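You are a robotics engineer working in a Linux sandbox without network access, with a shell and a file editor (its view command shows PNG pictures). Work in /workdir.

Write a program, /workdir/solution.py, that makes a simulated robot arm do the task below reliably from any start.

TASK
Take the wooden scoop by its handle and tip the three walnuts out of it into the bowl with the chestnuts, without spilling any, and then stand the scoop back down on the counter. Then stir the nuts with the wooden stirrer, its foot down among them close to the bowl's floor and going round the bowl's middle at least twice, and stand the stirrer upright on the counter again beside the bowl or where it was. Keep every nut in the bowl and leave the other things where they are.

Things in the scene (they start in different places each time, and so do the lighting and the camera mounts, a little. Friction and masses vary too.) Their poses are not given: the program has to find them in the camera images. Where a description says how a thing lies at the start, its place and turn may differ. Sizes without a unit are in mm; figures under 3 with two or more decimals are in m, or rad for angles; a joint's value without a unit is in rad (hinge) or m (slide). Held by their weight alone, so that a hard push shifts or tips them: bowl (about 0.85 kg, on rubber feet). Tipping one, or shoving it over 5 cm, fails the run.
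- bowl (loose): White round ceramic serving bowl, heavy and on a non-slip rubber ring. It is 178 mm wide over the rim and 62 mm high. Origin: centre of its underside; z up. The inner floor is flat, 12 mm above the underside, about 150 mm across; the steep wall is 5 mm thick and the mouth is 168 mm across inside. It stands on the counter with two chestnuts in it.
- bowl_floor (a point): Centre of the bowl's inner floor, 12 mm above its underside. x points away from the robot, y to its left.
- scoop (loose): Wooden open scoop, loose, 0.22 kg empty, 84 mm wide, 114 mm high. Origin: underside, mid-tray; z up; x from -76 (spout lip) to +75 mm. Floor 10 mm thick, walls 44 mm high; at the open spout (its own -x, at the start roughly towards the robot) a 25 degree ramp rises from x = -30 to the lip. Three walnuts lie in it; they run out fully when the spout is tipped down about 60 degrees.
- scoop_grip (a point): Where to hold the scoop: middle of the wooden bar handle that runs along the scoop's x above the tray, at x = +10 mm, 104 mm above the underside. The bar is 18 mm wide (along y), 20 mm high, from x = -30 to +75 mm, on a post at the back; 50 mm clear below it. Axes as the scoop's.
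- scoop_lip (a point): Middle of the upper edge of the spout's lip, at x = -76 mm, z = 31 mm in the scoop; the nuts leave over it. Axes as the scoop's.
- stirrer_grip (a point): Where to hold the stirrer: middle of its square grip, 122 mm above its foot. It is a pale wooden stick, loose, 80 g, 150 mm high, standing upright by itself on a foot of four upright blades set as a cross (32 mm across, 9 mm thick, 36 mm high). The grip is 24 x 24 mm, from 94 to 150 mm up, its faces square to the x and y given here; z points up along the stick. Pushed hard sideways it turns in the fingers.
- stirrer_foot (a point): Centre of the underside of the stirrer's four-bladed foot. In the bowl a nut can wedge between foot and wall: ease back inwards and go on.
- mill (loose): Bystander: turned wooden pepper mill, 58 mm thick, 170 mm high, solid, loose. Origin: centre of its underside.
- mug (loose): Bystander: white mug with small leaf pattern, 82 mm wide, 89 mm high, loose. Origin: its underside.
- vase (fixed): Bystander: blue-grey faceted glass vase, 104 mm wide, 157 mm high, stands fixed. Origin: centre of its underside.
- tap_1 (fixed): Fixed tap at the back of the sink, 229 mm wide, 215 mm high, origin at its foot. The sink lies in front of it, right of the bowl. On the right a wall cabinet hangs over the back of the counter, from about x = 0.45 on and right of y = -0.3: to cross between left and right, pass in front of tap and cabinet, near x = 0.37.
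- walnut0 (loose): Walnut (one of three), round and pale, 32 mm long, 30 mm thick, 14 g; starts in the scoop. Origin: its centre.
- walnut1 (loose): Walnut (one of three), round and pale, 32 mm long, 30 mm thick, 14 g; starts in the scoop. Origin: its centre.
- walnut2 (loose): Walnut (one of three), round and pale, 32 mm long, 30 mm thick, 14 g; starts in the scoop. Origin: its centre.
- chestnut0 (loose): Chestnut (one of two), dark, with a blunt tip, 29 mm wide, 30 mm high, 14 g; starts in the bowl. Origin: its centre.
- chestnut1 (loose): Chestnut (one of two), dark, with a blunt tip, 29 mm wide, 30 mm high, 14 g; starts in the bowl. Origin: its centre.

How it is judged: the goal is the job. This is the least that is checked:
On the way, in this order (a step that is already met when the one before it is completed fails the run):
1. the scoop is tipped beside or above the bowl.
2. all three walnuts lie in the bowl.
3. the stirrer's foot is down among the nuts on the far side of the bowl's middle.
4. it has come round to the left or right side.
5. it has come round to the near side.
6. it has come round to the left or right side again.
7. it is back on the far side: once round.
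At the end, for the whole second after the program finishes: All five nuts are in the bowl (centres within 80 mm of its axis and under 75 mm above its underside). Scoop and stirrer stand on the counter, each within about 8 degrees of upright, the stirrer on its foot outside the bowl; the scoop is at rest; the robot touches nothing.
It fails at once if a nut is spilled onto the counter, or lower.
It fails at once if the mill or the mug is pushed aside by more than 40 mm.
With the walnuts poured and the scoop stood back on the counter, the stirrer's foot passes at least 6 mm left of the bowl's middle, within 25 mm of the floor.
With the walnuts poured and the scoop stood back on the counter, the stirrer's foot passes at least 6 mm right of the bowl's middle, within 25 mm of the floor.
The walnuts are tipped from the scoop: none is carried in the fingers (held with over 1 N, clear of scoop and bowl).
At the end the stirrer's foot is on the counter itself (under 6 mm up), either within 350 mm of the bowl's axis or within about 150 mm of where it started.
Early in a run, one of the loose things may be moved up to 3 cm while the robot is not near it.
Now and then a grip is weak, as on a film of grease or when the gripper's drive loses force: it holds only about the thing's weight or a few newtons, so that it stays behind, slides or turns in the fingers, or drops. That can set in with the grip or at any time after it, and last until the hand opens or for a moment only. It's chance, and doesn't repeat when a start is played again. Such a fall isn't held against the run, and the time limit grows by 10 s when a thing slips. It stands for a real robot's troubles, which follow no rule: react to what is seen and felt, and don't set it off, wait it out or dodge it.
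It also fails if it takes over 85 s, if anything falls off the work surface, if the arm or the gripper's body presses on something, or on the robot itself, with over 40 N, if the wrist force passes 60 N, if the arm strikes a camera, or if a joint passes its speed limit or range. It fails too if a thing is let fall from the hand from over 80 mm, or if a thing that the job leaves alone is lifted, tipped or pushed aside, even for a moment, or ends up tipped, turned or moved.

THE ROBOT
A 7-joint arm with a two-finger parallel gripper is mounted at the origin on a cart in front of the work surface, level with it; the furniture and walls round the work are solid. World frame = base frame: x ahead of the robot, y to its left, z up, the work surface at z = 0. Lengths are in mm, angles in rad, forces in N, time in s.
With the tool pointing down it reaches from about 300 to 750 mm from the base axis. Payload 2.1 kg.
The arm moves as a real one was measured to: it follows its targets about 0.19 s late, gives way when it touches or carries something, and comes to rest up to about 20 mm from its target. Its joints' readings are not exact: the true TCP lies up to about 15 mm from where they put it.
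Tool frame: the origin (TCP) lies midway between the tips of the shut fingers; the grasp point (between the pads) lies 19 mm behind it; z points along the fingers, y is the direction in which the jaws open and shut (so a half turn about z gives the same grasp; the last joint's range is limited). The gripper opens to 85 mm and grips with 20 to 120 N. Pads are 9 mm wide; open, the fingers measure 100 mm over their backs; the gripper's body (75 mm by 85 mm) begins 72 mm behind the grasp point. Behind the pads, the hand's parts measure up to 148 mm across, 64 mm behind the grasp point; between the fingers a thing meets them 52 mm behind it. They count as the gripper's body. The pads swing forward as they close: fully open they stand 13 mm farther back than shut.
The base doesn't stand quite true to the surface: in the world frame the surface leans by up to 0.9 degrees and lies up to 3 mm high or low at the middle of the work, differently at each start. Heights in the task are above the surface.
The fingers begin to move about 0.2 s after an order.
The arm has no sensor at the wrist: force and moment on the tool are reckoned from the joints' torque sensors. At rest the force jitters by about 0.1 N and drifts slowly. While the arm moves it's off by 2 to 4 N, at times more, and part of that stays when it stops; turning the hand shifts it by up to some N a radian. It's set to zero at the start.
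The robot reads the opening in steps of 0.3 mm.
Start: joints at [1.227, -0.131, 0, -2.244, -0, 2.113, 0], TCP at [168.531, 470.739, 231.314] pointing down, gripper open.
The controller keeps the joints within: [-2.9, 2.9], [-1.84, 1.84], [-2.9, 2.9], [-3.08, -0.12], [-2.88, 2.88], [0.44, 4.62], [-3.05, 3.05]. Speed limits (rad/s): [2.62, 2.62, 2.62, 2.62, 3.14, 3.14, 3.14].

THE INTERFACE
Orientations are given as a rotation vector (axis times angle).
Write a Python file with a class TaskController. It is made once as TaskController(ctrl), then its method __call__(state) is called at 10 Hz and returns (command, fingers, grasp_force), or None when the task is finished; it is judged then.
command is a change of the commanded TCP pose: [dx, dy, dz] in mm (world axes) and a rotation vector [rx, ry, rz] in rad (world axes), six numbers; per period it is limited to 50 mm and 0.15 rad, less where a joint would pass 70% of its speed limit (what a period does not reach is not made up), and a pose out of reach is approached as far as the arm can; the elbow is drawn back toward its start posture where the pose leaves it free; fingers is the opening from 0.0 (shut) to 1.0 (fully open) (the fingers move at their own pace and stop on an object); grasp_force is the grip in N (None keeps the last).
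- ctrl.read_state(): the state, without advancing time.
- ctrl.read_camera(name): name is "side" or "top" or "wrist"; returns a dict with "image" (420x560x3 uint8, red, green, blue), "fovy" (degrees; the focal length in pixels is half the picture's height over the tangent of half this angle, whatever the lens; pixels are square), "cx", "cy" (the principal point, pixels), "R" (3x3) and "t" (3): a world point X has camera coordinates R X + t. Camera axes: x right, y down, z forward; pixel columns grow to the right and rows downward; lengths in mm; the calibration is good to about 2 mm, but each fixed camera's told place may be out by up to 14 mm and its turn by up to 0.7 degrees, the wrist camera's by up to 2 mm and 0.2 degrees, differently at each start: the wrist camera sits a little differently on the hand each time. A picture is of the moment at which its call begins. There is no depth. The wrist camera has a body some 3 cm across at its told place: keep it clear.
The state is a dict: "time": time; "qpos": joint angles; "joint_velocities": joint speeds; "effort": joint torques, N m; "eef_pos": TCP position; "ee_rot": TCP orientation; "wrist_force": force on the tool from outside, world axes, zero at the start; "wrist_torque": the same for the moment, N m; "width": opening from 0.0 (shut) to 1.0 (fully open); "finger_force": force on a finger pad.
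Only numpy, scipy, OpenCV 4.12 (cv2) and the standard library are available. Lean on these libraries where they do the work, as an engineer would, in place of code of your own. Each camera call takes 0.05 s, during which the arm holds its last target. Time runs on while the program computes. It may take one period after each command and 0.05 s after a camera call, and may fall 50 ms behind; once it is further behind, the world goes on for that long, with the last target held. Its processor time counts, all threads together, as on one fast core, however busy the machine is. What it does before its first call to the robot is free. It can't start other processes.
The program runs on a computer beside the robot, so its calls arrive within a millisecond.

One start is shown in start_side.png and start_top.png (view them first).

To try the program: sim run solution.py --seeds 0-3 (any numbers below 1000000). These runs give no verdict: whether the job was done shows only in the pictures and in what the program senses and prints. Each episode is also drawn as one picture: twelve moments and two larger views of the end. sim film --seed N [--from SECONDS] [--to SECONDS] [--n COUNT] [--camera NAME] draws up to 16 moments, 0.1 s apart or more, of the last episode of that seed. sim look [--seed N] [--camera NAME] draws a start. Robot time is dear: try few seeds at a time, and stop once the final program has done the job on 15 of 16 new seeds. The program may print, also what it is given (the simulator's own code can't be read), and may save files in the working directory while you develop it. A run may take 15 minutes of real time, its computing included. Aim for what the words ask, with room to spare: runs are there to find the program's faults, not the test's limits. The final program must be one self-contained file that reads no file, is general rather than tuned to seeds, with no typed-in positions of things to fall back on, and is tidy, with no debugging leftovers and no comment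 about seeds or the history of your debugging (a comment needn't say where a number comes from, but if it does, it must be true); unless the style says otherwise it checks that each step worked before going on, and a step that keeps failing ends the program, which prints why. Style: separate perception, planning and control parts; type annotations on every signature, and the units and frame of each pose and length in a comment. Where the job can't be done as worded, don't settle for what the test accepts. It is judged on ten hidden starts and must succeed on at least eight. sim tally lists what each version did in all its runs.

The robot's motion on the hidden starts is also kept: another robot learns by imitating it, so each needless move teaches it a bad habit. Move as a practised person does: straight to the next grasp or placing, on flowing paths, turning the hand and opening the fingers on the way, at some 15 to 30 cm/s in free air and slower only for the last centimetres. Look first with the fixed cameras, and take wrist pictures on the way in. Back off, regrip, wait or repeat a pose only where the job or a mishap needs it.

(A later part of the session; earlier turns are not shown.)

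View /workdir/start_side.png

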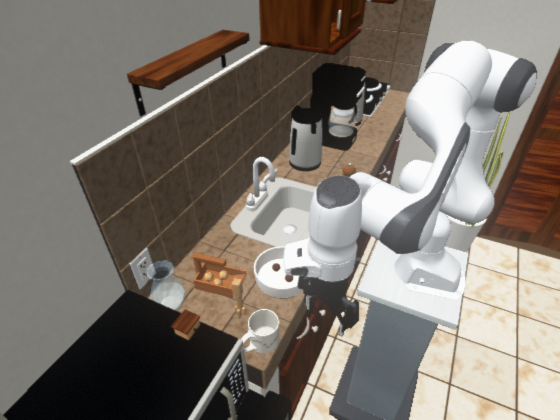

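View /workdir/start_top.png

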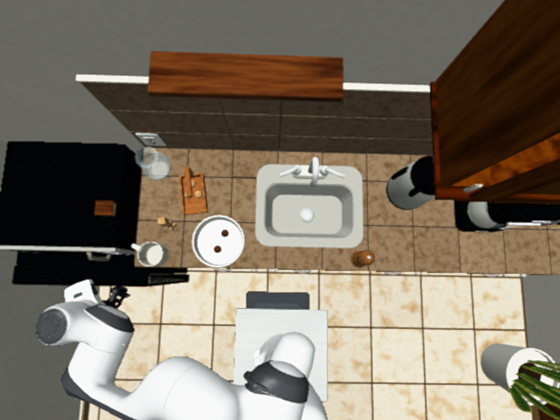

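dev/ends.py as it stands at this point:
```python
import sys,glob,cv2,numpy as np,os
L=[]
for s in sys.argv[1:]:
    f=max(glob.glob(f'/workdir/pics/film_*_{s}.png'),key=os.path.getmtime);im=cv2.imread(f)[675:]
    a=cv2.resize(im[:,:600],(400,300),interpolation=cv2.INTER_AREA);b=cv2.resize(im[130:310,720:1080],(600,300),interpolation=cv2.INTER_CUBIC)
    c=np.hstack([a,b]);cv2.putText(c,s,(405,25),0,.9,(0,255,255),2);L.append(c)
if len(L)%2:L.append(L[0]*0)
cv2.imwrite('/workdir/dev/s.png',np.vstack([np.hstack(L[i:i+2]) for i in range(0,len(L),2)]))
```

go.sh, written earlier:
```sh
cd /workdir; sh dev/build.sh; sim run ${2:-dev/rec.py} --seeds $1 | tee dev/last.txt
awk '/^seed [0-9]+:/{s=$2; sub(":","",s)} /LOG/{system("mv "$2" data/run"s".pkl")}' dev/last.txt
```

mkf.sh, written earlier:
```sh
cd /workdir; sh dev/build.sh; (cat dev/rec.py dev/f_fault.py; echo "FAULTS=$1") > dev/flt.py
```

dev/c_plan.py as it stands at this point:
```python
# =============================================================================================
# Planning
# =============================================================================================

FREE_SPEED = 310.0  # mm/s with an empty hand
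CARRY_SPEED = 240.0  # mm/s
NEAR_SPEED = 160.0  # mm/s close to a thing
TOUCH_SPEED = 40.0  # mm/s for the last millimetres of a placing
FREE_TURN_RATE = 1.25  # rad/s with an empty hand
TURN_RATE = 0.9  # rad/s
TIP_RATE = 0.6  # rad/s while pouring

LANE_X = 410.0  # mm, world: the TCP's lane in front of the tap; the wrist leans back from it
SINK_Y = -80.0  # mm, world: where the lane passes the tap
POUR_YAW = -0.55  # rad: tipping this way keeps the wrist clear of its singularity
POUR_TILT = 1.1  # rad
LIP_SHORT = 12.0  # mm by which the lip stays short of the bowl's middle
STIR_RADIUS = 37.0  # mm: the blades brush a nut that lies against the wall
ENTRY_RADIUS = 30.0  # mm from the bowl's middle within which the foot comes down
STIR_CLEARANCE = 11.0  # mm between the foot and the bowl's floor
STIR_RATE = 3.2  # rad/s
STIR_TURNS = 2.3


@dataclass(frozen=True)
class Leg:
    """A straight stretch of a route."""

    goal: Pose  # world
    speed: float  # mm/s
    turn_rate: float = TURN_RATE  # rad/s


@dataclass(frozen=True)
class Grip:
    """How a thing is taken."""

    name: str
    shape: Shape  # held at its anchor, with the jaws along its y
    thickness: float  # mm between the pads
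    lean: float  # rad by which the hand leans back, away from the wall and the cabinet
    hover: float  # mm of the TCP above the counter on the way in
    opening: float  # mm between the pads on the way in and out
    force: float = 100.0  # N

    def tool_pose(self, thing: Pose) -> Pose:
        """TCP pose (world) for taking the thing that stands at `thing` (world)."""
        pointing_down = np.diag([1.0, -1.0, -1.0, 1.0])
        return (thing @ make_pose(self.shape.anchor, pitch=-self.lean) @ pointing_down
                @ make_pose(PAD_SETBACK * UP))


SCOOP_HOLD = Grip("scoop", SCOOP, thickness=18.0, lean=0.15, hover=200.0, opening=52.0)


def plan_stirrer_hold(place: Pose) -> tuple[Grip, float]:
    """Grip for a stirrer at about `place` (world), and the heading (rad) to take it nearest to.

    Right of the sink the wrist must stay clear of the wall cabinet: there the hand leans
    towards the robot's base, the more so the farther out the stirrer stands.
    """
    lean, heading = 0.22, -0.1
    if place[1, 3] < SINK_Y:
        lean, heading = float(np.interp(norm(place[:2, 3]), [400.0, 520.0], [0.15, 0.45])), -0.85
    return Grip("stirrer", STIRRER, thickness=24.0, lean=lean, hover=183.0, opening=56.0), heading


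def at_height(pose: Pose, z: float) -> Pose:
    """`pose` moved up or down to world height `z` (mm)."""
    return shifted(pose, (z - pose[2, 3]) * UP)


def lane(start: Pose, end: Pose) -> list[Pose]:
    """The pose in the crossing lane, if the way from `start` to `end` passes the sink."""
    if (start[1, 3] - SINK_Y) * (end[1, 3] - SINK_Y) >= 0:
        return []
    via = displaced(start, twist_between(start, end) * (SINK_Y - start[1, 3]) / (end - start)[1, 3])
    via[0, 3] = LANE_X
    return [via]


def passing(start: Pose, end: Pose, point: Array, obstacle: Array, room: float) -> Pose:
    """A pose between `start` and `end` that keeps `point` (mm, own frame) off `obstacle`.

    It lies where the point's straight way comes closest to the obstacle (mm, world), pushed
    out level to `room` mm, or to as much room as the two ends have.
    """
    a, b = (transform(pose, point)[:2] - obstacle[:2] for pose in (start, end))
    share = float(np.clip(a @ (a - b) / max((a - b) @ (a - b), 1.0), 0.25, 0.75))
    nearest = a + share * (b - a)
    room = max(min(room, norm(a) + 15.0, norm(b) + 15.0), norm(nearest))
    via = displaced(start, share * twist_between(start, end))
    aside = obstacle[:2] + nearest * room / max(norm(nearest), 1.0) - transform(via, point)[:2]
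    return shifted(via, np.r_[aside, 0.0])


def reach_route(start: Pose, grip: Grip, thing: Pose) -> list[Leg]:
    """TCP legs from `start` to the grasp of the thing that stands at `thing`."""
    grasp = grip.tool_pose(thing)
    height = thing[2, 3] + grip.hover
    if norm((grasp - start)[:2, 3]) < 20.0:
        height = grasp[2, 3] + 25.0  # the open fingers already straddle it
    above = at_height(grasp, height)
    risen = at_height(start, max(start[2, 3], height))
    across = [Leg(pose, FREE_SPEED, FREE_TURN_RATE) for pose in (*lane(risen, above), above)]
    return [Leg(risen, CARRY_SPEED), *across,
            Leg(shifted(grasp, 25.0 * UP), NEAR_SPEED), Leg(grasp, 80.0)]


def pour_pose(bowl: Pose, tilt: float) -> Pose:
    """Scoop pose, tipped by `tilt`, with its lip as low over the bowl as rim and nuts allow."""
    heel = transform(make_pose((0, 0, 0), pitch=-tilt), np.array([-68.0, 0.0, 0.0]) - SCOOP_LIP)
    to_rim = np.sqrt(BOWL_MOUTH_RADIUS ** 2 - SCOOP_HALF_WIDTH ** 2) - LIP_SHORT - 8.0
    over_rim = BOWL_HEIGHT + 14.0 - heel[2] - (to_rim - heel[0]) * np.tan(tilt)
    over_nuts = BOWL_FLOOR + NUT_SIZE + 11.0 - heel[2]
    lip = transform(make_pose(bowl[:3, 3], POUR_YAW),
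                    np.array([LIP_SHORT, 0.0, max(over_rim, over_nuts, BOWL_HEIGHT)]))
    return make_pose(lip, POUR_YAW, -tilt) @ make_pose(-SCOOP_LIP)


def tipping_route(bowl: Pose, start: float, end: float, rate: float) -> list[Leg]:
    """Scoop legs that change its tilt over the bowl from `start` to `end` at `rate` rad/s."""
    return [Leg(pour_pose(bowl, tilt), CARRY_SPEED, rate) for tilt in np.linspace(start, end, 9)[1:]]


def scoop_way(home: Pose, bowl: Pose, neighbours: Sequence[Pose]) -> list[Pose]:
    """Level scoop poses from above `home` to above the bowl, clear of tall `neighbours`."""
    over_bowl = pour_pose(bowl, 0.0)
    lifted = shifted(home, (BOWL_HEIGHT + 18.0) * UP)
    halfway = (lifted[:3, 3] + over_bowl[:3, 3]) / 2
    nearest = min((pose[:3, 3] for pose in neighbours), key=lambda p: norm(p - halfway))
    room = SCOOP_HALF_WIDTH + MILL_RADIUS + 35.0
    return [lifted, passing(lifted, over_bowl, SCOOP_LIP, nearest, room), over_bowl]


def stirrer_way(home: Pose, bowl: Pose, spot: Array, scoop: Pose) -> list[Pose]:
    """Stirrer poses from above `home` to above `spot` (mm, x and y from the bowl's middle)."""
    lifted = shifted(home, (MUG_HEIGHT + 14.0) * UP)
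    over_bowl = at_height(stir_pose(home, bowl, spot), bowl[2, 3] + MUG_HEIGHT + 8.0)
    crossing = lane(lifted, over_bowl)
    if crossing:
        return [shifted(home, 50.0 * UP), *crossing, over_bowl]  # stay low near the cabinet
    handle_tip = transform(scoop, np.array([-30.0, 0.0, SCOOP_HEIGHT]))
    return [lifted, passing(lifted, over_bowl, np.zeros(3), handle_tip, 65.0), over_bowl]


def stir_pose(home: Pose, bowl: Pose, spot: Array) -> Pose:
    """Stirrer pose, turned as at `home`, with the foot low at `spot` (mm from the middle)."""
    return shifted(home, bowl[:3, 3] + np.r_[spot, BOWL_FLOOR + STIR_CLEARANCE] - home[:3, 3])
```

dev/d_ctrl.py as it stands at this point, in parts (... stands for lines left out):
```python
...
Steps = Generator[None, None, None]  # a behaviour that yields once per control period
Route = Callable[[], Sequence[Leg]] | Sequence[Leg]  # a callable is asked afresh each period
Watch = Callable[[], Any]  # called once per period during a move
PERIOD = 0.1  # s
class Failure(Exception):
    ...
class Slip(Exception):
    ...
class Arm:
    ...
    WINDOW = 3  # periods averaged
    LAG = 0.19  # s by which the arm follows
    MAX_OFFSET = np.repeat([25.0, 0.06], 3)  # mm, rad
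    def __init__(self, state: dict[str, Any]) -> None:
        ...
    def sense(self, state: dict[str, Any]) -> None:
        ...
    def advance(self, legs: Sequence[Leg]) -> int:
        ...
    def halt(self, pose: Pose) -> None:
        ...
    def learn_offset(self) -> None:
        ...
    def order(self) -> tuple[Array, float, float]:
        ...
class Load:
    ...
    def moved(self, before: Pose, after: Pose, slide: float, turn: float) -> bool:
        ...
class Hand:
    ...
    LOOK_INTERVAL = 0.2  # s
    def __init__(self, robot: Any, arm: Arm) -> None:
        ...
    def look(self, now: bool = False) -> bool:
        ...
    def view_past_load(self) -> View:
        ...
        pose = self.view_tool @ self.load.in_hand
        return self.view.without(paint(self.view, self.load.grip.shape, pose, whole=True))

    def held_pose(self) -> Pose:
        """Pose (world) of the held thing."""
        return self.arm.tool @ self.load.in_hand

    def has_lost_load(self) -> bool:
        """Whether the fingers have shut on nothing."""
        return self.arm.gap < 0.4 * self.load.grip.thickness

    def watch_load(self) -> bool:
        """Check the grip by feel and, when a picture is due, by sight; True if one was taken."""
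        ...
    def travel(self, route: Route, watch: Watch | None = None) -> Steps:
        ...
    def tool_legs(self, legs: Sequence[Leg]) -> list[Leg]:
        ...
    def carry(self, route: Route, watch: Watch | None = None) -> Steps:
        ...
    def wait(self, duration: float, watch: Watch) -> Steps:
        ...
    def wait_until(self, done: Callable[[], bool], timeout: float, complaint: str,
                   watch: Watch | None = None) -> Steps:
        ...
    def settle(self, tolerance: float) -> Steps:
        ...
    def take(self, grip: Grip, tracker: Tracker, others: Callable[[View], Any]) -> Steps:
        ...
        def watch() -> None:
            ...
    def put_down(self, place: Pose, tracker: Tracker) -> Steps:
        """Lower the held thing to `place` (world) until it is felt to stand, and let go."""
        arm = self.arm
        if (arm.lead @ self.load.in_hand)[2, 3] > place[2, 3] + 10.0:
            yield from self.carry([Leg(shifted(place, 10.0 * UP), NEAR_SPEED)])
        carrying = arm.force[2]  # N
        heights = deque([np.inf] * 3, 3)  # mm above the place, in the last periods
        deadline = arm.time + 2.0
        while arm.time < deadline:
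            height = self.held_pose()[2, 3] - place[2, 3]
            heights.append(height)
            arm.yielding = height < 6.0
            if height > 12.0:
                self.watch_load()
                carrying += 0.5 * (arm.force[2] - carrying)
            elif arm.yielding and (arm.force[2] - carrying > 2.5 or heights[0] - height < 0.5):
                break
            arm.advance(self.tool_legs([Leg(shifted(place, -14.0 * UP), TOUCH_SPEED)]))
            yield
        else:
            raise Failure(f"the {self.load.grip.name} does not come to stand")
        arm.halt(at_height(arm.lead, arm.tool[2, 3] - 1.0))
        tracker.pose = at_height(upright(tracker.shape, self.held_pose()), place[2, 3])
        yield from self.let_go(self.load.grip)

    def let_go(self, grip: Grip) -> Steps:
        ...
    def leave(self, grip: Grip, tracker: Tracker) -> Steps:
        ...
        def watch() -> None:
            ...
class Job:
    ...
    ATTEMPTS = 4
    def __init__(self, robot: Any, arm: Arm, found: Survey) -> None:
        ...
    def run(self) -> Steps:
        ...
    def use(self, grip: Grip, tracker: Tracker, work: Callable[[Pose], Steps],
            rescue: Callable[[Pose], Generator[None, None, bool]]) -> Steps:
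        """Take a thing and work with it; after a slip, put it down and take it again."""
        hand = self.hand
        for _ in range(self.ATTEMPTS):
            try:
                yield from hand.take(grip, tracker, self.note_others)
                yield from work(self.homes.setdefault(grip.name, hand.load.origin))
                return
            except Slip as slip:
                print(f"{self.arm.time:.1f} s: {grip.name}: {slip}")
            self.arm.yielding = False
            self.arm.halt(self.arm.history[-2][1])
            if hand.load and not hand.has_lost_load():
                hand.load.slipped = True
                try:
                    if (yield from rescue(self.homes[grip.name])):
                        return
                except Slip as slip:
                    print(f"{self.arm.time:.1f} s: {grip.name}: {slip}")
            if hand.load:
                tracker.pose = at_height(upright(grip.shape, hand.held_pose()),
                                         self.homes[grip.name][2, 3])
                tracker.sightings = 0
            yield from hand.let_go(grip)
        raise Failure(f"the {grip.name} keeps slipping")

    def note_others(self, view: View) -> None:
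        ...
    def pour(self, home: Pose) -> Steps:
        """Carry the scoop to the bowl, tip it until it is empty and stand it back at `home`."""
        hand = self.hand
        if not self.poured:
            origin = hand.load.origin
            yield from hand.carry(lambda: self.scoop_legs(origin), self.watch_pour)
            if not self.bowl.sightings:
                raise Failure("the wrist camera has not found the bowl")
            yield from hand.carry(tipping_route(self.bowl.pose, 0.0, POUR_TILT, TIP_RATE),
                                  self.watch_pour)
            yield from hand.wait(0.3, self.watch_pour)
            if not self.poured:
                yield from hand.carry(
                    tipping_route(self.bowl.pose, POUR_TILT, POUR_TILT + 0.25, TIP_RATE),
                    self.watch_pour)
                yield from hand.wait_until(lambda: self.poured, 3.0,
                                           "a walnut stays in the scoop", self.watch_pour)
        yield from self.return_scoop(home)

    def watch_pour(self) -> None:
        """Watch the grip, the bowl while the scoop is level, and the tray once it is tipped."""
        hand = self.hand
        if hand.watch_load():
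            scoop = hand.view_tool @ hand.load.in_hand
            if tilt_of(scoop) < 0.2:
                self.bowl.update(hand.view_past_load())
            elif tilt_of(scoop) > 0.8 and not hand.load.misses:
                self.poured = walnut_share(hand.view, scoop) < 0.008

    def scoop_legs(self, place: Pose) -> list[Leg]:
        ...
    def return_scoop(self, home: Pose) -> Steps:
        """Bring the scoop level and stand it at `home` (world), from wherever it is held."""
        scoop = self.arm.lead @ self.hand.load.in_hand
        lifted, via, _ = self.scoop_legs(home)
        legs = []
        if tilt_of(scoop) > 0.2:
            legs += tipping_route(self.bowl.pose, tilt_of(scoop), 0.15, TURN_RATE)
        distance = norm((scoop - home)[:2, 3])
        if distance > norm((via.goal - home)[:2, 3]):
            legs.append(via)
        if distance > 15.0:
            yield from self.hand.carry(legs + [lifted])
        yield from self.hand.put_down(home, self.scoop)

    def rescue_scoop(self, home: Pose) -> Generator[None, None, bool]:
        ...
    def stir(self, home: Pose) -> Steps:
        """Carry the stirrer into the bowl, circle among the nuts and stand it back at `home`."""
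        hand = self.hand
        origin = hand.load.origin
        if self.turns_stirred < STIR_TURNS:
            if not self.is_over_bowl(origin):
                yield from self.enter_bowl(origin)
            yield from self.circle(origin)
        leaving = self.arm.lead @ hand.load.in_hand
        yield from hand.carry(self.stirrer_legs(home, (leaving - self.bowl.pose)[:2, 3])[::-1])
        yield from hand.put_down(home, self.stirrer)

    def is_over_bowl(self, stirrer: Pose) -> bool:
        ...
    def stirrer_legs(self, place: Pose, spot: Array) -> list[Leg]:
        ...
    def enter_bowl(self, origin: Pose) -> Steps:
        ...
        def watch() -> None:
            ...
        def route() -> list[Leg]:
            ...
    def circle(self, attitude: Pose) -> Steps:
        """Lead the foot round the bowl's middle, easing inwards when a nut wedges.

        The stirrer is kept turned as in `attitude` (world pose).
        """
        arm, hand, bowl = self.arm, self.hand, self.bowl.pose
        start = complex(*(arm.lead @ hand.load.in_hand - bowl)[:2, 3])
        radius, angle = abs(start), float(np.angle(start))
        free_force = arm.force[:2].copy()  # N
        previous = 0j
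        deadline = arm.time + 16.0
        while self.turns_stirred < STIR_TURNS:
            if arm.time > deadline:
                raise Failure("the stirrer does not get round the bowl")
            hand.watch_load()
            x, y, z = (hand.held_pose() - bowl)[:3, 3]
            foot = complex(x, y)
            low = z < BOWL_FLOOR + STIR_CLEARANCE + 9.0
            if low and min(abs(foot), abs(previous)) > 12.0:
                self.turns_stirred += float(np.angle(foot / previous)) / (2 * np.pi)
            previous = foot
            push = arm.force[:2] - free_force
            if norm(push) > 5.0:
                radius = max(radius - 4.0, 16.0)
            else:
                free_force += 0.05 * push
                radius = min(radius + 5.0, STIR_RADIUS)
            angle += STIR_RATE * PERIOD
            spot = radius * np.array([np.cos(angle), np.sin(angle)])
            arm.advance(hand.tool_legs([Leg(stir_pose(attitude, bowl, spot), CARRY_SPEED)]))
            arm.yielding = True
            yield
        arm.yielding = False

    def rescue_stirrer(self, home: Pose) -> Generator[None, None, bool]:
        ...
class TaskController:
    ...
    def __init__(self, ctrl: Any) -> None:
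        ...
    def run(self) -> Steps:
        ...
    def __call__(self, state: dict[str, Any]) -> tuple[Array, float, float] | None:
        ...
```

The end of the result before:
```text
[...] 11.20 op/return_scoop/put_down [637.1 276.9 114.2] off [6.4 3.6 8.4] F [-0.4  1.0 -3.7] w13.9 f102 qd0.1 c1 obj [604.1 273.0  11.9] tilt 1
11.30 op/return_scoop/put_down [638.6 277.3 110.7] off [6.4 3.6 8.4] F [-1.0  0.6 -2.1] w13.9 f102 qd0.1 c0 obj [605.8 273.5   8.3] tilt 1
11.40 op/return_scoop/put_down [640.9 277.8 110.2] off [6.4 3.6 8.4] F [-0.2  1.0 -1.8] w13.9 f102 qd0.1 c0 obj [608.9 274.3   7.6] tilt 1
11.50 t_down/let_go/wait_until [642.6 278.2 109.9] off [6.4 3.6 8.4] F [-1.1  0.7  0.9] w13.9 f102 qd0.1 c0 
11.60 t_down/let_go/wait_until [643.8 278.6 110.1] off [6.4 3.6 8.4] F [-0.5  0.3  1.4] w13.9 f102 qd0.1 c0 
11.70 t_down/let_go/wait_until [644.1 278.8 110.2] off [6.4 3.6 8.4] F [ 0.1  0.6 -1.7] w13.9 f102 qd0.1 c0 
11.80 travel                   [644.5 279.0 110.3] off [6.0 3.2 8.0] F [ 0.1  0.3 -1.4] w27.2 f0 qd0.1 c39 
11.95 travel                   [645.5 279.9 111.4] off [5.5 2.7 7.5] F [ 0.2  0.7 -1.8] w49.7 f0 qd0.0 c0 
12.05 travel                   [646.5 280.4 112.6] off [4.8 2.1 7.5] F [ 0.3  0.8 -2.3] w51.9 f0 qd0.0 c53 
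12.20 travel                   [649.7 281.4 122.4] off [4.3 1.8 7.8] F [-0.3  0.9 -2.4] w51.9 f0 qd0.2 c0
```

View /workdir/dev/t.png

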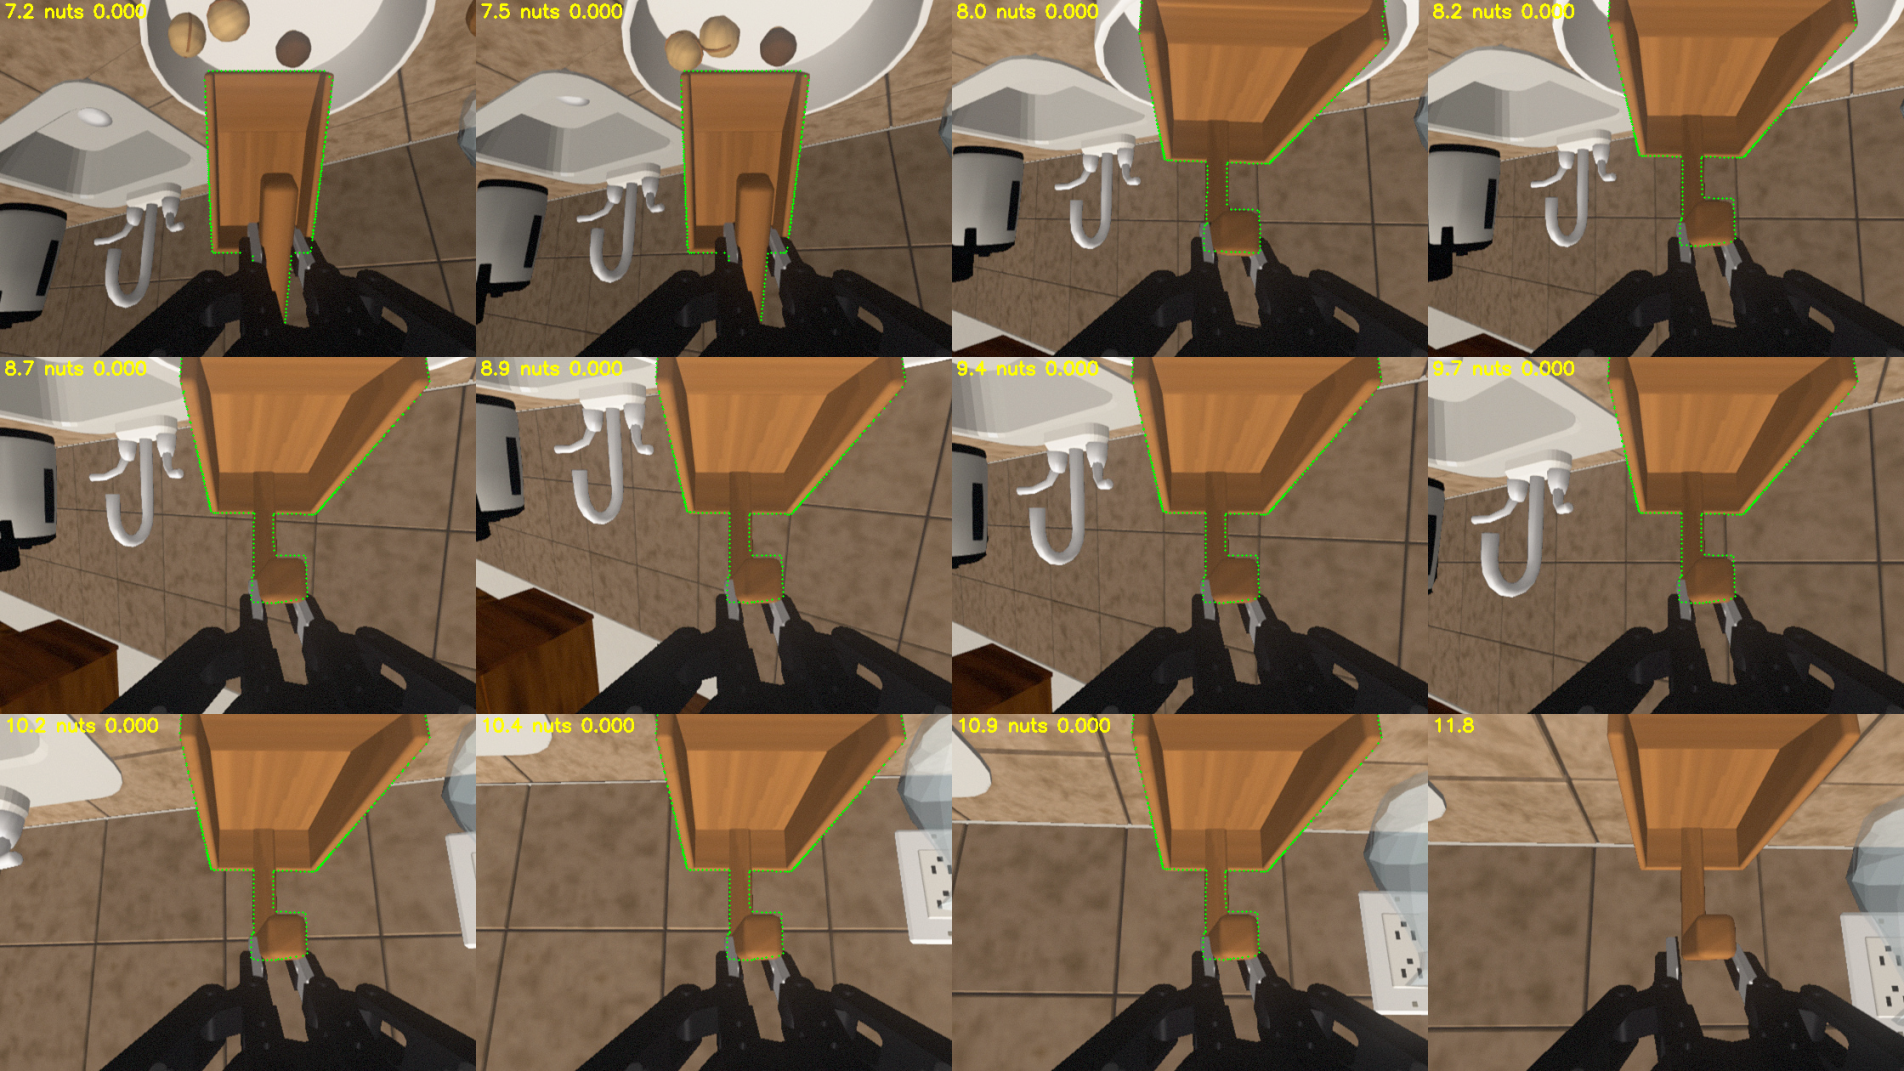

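```bash
cd /workdir; python3 - <<'E'
def rep(s,a,b):
    assert a in s,a
    return s.replace(a,b)
s=open('dev/c_plan.py').read()
a=s.index("def tipping_route");b=s.index("def scoop_way")
s=s[:a]+'''def tip_of(scoop: Pose) -> float:
    """Angle (rad) by which the spout of the scoop (world pose) is tipped down."""
    return float(np.arcsin(np.clip(scoop[2, 0], -1.0, 1.0)))


def tipping_route(bowl: Pose, tilts: Iterable[float], rate: float) -> list[Leg]:
    """Scoop legs over the bowl through `tilts` (rad), at `rate` rad/s."""
    return [Leg(pour_pose(bowl, tilt), CARRY_SPEED, rate) for tilt in tilts]


'''+s[b:]
open('dev/c_plan.py','w').write(s)
s=open('dev/d_ctrl.py').read()
s=rep(s,"""            yield from hand.carry(tipping_route(self.bowl.pose, 0.0, POUR_TILT, TIP_RATE),
                                  self.watch_pour)
""","""            tilts = np.linspace(0.0, POUR_TILT, 9)[1:]
            yield from hand.carry(tipping_route(self.bowl.pose, tilts, TIP_RATE), self.watch_pour)
""")
s=rep(s,"""                yield from hand.carry(
                    tipping_route(self.bowl.pose, POUR_TILT, POUR_TILT + 0.25, TIP_RATE),
                    self.watch_pour)
""","""                steeper = tipping_route(self.bowl.pose, [POUR_TILT + 0.2], TIP_RATE)
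                yield from hand.carry(steeper, self.watch_pour)
""")
s=rep(s,"if tilt_of(scoop) < 0.2:","if tip_of(scoop) < 0.2:")
s=rep(s,"elif tilt_of(scoop) > 0.8","elif tip_of(scoop) > 0.8")
a=s.index("        scoop = self.arm.lead @ self.hand.load.in_hand\n");b=s.index("        yield from self.hand.put_down(home, self.scoop)")
s=s[:a]+'''        hand = self.hand
        lifted, via, _ = self.scoop_legs(home)
        start = hand.led_pose()
        tilts = np.arange(tip_of(start), 0.1, -0.14)[1:]
        if norm(transform(start, SCOOP_LIP)[:2] - self.bowl.pose[:2, 3]) > BOWL_RIM_RADIUS:
            tilts = tilts[:0]
        distance = norm((start - home)[:2, 3])
        onward = [via, lifted] if distance > norm((via.goal - home)[:2, 3]) else [lifted]

        def route() -> list[Leg]:
            """Level it over the bowl, never tipping it back up if it has swung, then go home."""
            lesser = np.clip(tilts, 0.0, max(tip_of(hand.led_pose()), 0.0))
            return tipping_route(self.bowl.pose, lesser, TURN_RATE) + onward

        if distance > 15.0:
            yield from hand.carry(route)
'''+s[b:].replace("self.hand.put_down(home, self.scoop)","hand.put_down(home, self.scoop)",1)
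s=rep(s,"    def has_lost_load","""    def led_pose(self) -> Pose:
        \"\"\"Pose (world) that the held thing will have when the arm has come up to the lead.\"\"\"
        return self.arm.lead @ self.load.in_hand

    def has_lost_load""")
s=rep(s,"(arm.lead @ self.load.in_hand)[2, 3]","self.led_pose()[2, 3]")
s=rep(s,"""        leaving = self.arm.lead @ hand.load.in_hand
        yield from hand.carry(self.stirrer_legs(home, (leaving - self.bowl.pose)[:2, 3])[::-1])
""","""        spot = (hand.led_pose() - self.bowl.pose)[:2, 3]
        yield from hand.carry(self.stirrer_legs(home, spot)[::-1])
""")
s=rep(s,"(arm.lead @ hand.load.in_hand - bowl)","(hand.led_pose() - bowl)")
open('dev/d_ctrl.py','w').write(s)
E
sh dev/mkf.sh "[('scoop',lambda j,t:tilt_of(j.hand.held_pose())>.85,17.85,.15),('stirrer',lambda j,t:t>0,25,.9)]"; sh dev/go.sh 14 dev/flt.py
cat >> dev/f_fault.py <<'E'
class TaskController(TaskController):
    """Grease: the pad force and opening read as normal while the thing is still between the pads."""
    def __call__(s, st):
        if GREASE and s.on:
            st=dict(st,finger_force=98.); s.rec.fake=True
        else: s.rec.fake=False
        return super().__call__(st)
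_Rec.read_state=lambda s:(dict(s.c.read_state(),finger_force=98.) if getattr(s,'fake',0) else s.c.read_state())
GREASE=False
E
sh dev/mkf.sh "[('scoop',lambda j,t:t>0,18.3,1.0),('stirrer',lambda j,t:t>1.3,23.93,9)];GREASE=True"; sh dev/go.sh 15,4 dev/flt.py;  python3 dev/ends.py 14 15 4
```

View /workdir/dev/s.png

```text
seed 14: ran (21.15 s, 0.05 s of it while the program computed)
  peaks (forces smoothed over 0.04 s; joint_speed as a share of its limit): {'wrist_N': 27.49, 'joint_speed': 0.68}
  printed:
    7.4 FAULT 0
    7.8 s: scoop: the grip has lost its force
    17.2 FAULT 1
    17.6 s: stirrer: the grip has lost its force
    19.9 s: stopped: the stirrer does not come to stand
    LOG /workdir/data/r_521688648.pkl turns 0.00
seed 14 drawn, picture: /workdir/pics/film_34_14.png
1 run
seed 15: ran (28.22 s, 0.12 s of it while the program computed)
  peaks (forces smoothed over 0.04 s; joint_speed as a share of its limit): {'wrist_N': 3.98, 'joint_speed': 0.49}
  printed:
    4.3 FAULT 0
    4.8 s: scoop: it has moved in the fingers
    21.0 FAULT 1
    22.1 s: stirrer: it has moved in the fingers
    26.9 s: stopped: the wrist camera does not find the stirrer
    LOG /workdir/data/r_608669348.pkl turns 0.00
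seed 4: stopped at 23.30 s: the arm or the gripper's body pressed on something with over 40 N (arm wrist2 on cabinet_2_c1) (23.3 s)
  peaks (forces smoothed over 0.04 s; joint_speed as a share of its limit): {'wrist_N': 10.09, 'joint_speed': 0.64}
  printed:
    4.2 FAULT 0
    4.5 s: scoop: it has moved in the fingers
    21.6 FAULT 1
    22.1 s: stirrer: it has moved in the fingers
seed 4 drawn, picture: /workdir/pics/film_36_4.png
seed 15 drawn, picture: /workdir/pics/film_36_15.png
2 run
```

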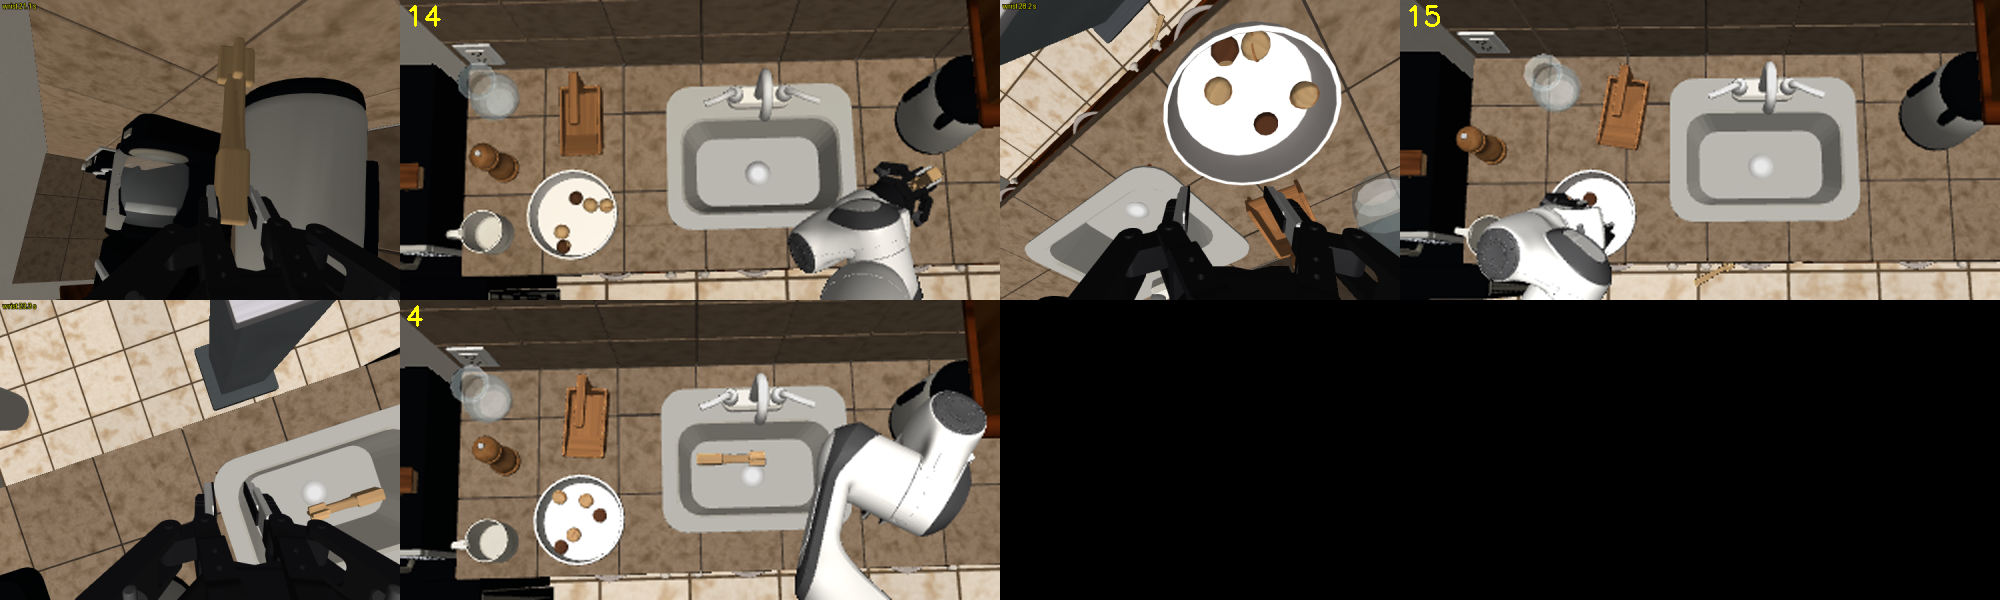

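```bash
cd /workdir; OMP_NUM_THREADS=1 python3 dev/show.py "table(14,17,19.9);held(14,17,20);table(15,21,24);held(15,21,25);frames(14,17.1,19.2,8);import shutil;shutil.copy('dev/t.png','dev/s.png');frames(15,21,23.6,8);cv2.imwrite('dev/t.png',np.vstack([cv2.imread('dev/s.png'),cv2.imread('dev/t.png')]))"
```

View /workdir/dev/t.png

```text
17.05 /enter_bowl/carry/travel [ 450.0 -411.0  114.6] off [-6.7 -1.7  9.8] F [ 0.9  0.5 -0.9] w20.9 f97 qd0.0 c18 obj [ 445.4 -408.1    9.8] tilt 3
17.20 /enter_bowl/carry/travel [ 449.9 -411.0  114.4] off [-6.6 -1.2  9.7] F [ 0.7  0.4 -0.0] w20.9 f97 qd0.1 c0 obj [ 445.3 -408.1    9.5] tilt 3
17.30 /enter_bowl/carry/travel [ 450.4 -410.4  114.5] off [-6.8 -1.1 10.2] F [ 0.2  0.5 -1.0] w20.9 f97 qd0.6 c21 obj [ 446.1 -408.2    9.6] tilt 3
17.45 /enter_bowl/carry/travel [ 452.4 -409.1  117.1] off [-6.9 -1.1 10.7] F [-0.1  0.7 -0.5] w24.7 f1 qd0.6 c0 obj [ 449.6 -410.2   12.1] tilt 5
17.55 er/put_down/carry/travel [ 455.1 -411.9  125.1] off [-7.2 -0.9 11.3] F [ 0.5 -0.7 -1.2] w25.0 f0 qd0.7 c69 obj [ 446.6 -411.1    9.0] tilt 4
17.70 er/put_down/carry/travel [ 460.3 -406.3  143.2] off [-7.5 -0.7 11.8] F [-0.4  1.6 -0.2] w25.0 f0 qd0.3 c0 obj [ 454.2 -413.6   27.2] tilt 8
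17.80 rescue_stirrer/put_down  [ 462.6 -400.5  150.3] off [-8.4 -0.8 11.8] F [-0.0  2.6 -0.1] w25.0 f0 qd0.6 c67 obj [ 458.3 -409.9   34.3] tilt 9
17.95 rescue_stirrer/put_down  [ 458.0 -407.0  149.5] off [-9.0 -1.0 11.4] F [-1.2  0.2 -0.3] w25.0 f0 qd0.8 c0 obj [ 456.7 -420.6   33.9] tilt 11
18.05 rescue_stirrer/put_down  [ 453.9 -411.7  145.4] off [-9.2 -0.6 10.9] F [-0.3 -0.4 -0.4] w25.0 f0 qd0.9 c72 obj [ 454.1 -428.5   30.2] tilt 13
18.20 rescue_stirrer/put_down  [ 451.9 -415.4  139.1] off [-9.4  0.0 10.2] F [-0.2 -0.2  2.4] w25.0 f2 qd0.3 c0 obj [ 454.6 -436.5   24.7] tilt 15
18.30 rescue_stirrer/put_down  [ 453.4 -415.0  137.1] off [-10.0   0.6   9.1] F [-0.0 -0.5  0.8] w25.0 f1 qd0.1 c45 obj [ 456.7 -436.9   22.8] tilt 16
18.45 rescue_stirrer/put_down  [ 454.0 -414.0  132.8] off [-10.6   1.2   7.8] F [0.3 0.3 3.9] w20.6 f95 qd0.1 c0 obj [ 457.5 -436.4   18.6] tilt 16
18.55 rescue_stirrer/put_down  [ 454.6 -414.1  132.8] off [-11.4   1.8   5.8] F [0.2 0.6 5.0] w20.6 f96 qd0.1 c0 obj [ 458.4 -437.0   18.8] tilt 16
18.65 rescue_stirrer/put_down  [ 455.0 -414.4  132.8] off [-12.2   2.4   3.4] F [-0.0  0.8  6.9] w20.6 f96 qd0.1 c0 obj [ 459.3 -437.9   18.9] tilt 17
18.75 rescue_stirrer/put_down  [ 455.8 -414.8  132.8] off [-13.2   3.1   0.2] F [-0.5  1.3  9.7] w20.6 f96 qd0.1 c0 obj [ 460.6 -439.1   19.1] tilt 17
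18.85 rescue_stirrer/put_down  [ 456.4 -415.0  132.9] off [-14.4   3.9  -3.7] F [-1.0  1.7 11.1] w20.6 f96 qd0.1 c1 obj [ 461.7 -440.0   19.3] tilt 18
18.95 rescue_stirrer/put_down  [ 456.7 -414.9  132.9] off [-15.7   4.7  -7.9] F [-1.3  2.0 12.9] w20.6 f96 qd0.1 c0 obj [ 462.4 -440.6   19.5] tilt 18
19.05 rescue_stirrer/put_down  [ 456.8 -414.7  132.9] off [-16.9   5.4 -12.1] F [-1.7  2.5 14.5] w20.6 f96 qd0.1 c0 obj [ 462.8 -440.9   19.7] tilt 18
19.15 rescue_stirrer/put_down  [ 456.7 -414.4  132.9] off [-18.2   6.1 -16.3] F [-1.9  3.1 16.7] w20.6 f96 qd0.1 c1 obj [ 463.2 -441.2   19.9] tilt 19
19.25 rescue_stirrer/put_down  [ 456.7 -414.1  132.9] off [-19.4   6.7 -20.5] F [-2.4  3.9 18.7] w20.6 f96 qd0.1 c1 obj [ 463.5 -441.5   20.1] tilt 19
19.35 rescue_stirrer/put_down  [ 456.6 -413.8  132.9] off [-20.6   7.3 -24.6] F [-2.8  4.6 21.0] w20.6 f96 qd0.1 c0 obj [ 463.9 -441.9   20.2] tilt 19
19.45 rescue_stirrer/put_down  [ 456.6 -413.4  132.9] off [-21.8   7.8 -25.0] F [-2.5  4.8 22.2] w20.6 f96 qd0.1 c0 obj [ 464.4 -442.2   20.4] tilt 20
19.55 rescue_stirrer/put_down  [ 456.6 -413.2  132.9] off [-23.1   8.2 -25.0] F [-2.7  5.4 23.9] w20.6 f96 qd0.1 c0 obj [ 464.9 -442.6   20.6] tilt 20
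19.65 rescue_stirrer/put_down  [ 456.5 -412.9  133.0] off [-24.3   8.6 -25.0] F [-3.2  5.6 24.6] w20.6 f96 qd0.1 c0 obj [ 465.0 -442.7   20.8] tilt 20
19.75 rescue_stirrer/put_down  [ 456.4 -412.8  133.0] off [-25.0   9.0 -25.0] F [-3.0  5.8 25.1] w20.6 f96 qd0.0 c0 obj [ 465.1 -442.8   20.9] tilt 20
19.85                          [ 456.4 -412.7  133.0] off [-25.0   9.0 -25.0] F [-3.1  5.9 25.6] w20.6 f96 qd0.0 c0 obj [ 465.1 -442.8   20.9] tilt 21
17.30 stirrer [  2.6   0.6 -19.6] [-0.4  0.1  0.4] vis 0.77 sup 0.85 
17.55 stirrer [ -3.8  -0.4 -11.0] [-2.0 -4.8  0.9] vis 0.95 sup 0.68 
17.80 stirrer None
18.05 stirrer None
18.30 stirrer None
21.07 /enter_bowl/carry/travel [417.9 -81.7 200.1] off [-3.6 -0.6  3.8] F [ 0.0 -2.3  0.4] w21.8 f98 qd0.5 c24 obj [413.6 -79.8  98.5] tilt 1
21.22 /enter_bowl/carry/travel [417.3 -42.4 202.5] off [-3.8 -0.6  3.8] F [ 0.6 -1.3  1.3] w23.7 f98 qd0.5 c0 obj [413.1 -40.5 100.9] tilt 1
21.32 /enter_bowl/carry/travel [415.5 -18.9 202.7] off [-3.9 -0.7  3.9] F [ 1.0 -3.8  2.5] w24.1 f98 qd0.6 c21 obj [411.4 -16.9 101.1] tilt 1
21.47 /enter_bowl/carry/travel [410.8  19.3 200.8] off [-3.9 -0.7  3.9] F [ 0.7 -1.4  1.6] w24.1 f98 qd0.6 c0 obj [406.9  21.2  99.3] tilt 2
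21.57 /enter_bowl/carry/travel [408.3  41.7 201.0] off [-3.9 -0.7  4.0] F [ 0.5 -3.0  1.4] w24.1 f98 qd0.6 c48 obj [404.7  43.5  99.4] tilt 2
21.72 /enter_bowl/carry/travel [405.0  77.9 204.4] off [-3.8 -0.6  4.0] F [-0.5 -1.5  1.9] w24.1 f98 qd0.5 c1 obj [402.3  79.3 102.7] tilt 2
21.82 /enter_bowl/carry/travel [403.1  99.8 206.6] off [-3.6 -0.4  3.8] F [-0.3 -2.3  1.5] w24.1 f98 qd0.6 c78 obj [401.1 100.9 105.0] tilt 3
21.97 /enter_bowl/carry/travel [400.4 137.7 208.3] off [-3.5 -0.3  3.7] F [-0.4 -1.0  1.7] w24.1 f98 qd0.5 c1 obj [398.9 139.0 106.6] tilt 3
22.07 er/put_down/carry/travel [397.9 161.4 208.0] off [-3.3 -0.1  3.5] F [-0.7 -3.1  2.6] w24.1 f98 qd0.6 c80 obj [396.2 163.1 106.4] tilt 3
22.22 er/put_down/carry/travel [391.6 200.3 207.7] off [-3.2  0.0  3.4] F [-1.6  0.2  2.4] w24.1 f98 qd0.4 c0 obj [389.2 203.1 106.1] tilt 2
22.32 er/put_down/carry/travel [390.4 208.4 205.9] off [-2.8 -0.5  3.2] F [-1.2 -0.7  1.5] w24.1 f98 qd0.2 c77 obj [387.3 211.5 104.3] tilt 2
22.47 er/put_down/carry/travel [392.8 195.9 199.2] off [-2.2 -1.1  2.6] F [-0.1 -2.0  2.9] w24.1 f98 qd0.1 c0 obj [388.0 198.3  97.7] tilt 1
22.57 er/put_down/carry/travel [393.0 193.4 192.5] off [-2.0 -0.7  1.7] F [ 0.1 -2.1  3.1] w24.1 f98 qd0.3 c68 obj [387.6 195.4  91.0] tilt 1
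22.72 er/put_down/carry/travel [390.9 198.6 175.8] off [-1.8 -0.3  1.0] F [-1.5 -2.1  1.8] w24.1 f98 qd0.4 c0 obj [385.5 200.4  74.3] tilt 1
22.82 rescue_stirrer/put_down  [388.6 204.0 164.0] off [-1.6  0.3  0.3] F [-0.8 -1.6  2.2] w24.1 f98 qd0.5 c68 obj [383.3 205.6  62.5] tilt 1
22.97 rescue_stirrer/put_down  [384.7 212.5 146.8] off [-1.3  0.7 -0.3] F [-0.4 -1.0  1.9] w24.1 f98 qd0.3 c0 obj [379.3 214.1  45.3] tilt 1
23.07 rescue_stirrer/put_down  [383.1 216.2 138.7] off [-0.8  1.3 -0.7] F [-0.4 -1.2  1.8] w24.1 f98 qd0.3 c71 obj [377.4 218.0  37.2] tilt 1
23.22 rescue_stirrer/put_down  [382.3 219.1 130.3] off [-0.1  1.7 -0.9] F [-0.1 -1.9  1.9] w24.1 f98 qd0.1 c0 obj [376.3 221.0  28.8] tilt 1
23.32 rescue_stirrer/put_down  [382.6 220.0 127.0] off [-0.1  1.7 -0.9] F [-0.6 -1.6  2.1] w24.1 f98 qd0.2 c0 obj [376.7 221.9  25.6] tilt 1
23.42 rescue_stirrer/put_down  [383.7 220.6 124.5] off [-0.1  1.7 -0.9] F [-1.3 -1.6  1.3] w24.1 f98 qd0.2 c0 obj [378.3 222.4  23.0] tilt 1
23.52 rescue_stirrer/put_down  [384.5 220.8 121.5] off [-0.1  1.7 -0.9] F [-0.8 -2.0  1.2] w24.1 f98 qd0.2 c0 obj [379.4 222.7  20.0] tilt 1
23.62 rescue_stirrer/put_down  [385.0 220.9 117.9] off [-0.1  1.7 -0.9] F [-0.5 -2.4  1.5] w24.1 f98 qd0.2 c0 obj [380.0 222.8  16.4] tilt 1
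23.72 rescue_stirrer/put_down  [385.0 221.0 114.1] off [-0.1  1.7 -0.9] F [ 0.1 -1.8  1.0] w24.1 f98 qd0.2 c0 obj [379.9 222.8  12.6] tilt 1
23.82 rescue_stirrer/put_down  [384.7 221.0 110.8] off [-0.1  1.7 -0.9] F [ 0.4 -2.0  0.3] w24.1 f98 qd0.2 c0 obj [379.4 222.9   9.3] tilt 1
23.92 rescue_stirrer/put_down  [384.3 220.9 108.6] off [-0.1  1.7 -0.9] F [ 0.1 -2.1  0.4] w24.1 f98 qd0.2 c1 obj [378.7 222.9   7.2] tilt 1
21.07 stirrer [ -0.4   2.1 -21.6] [-0.4  0.0  1.3] vis 0.85 sup 0.91 
21.32 stirrer [ -0.3   2.3 -21.9] [-0.4 -0.1 -0.3] vis 0.88 sup 0.90 
21.57 stirrer None
21.82 stirrer None
22.07 stirrer None
22.32 stirrer None
22.57 stirrer None
22.82 stirrer None
23.07 stirrer None
```

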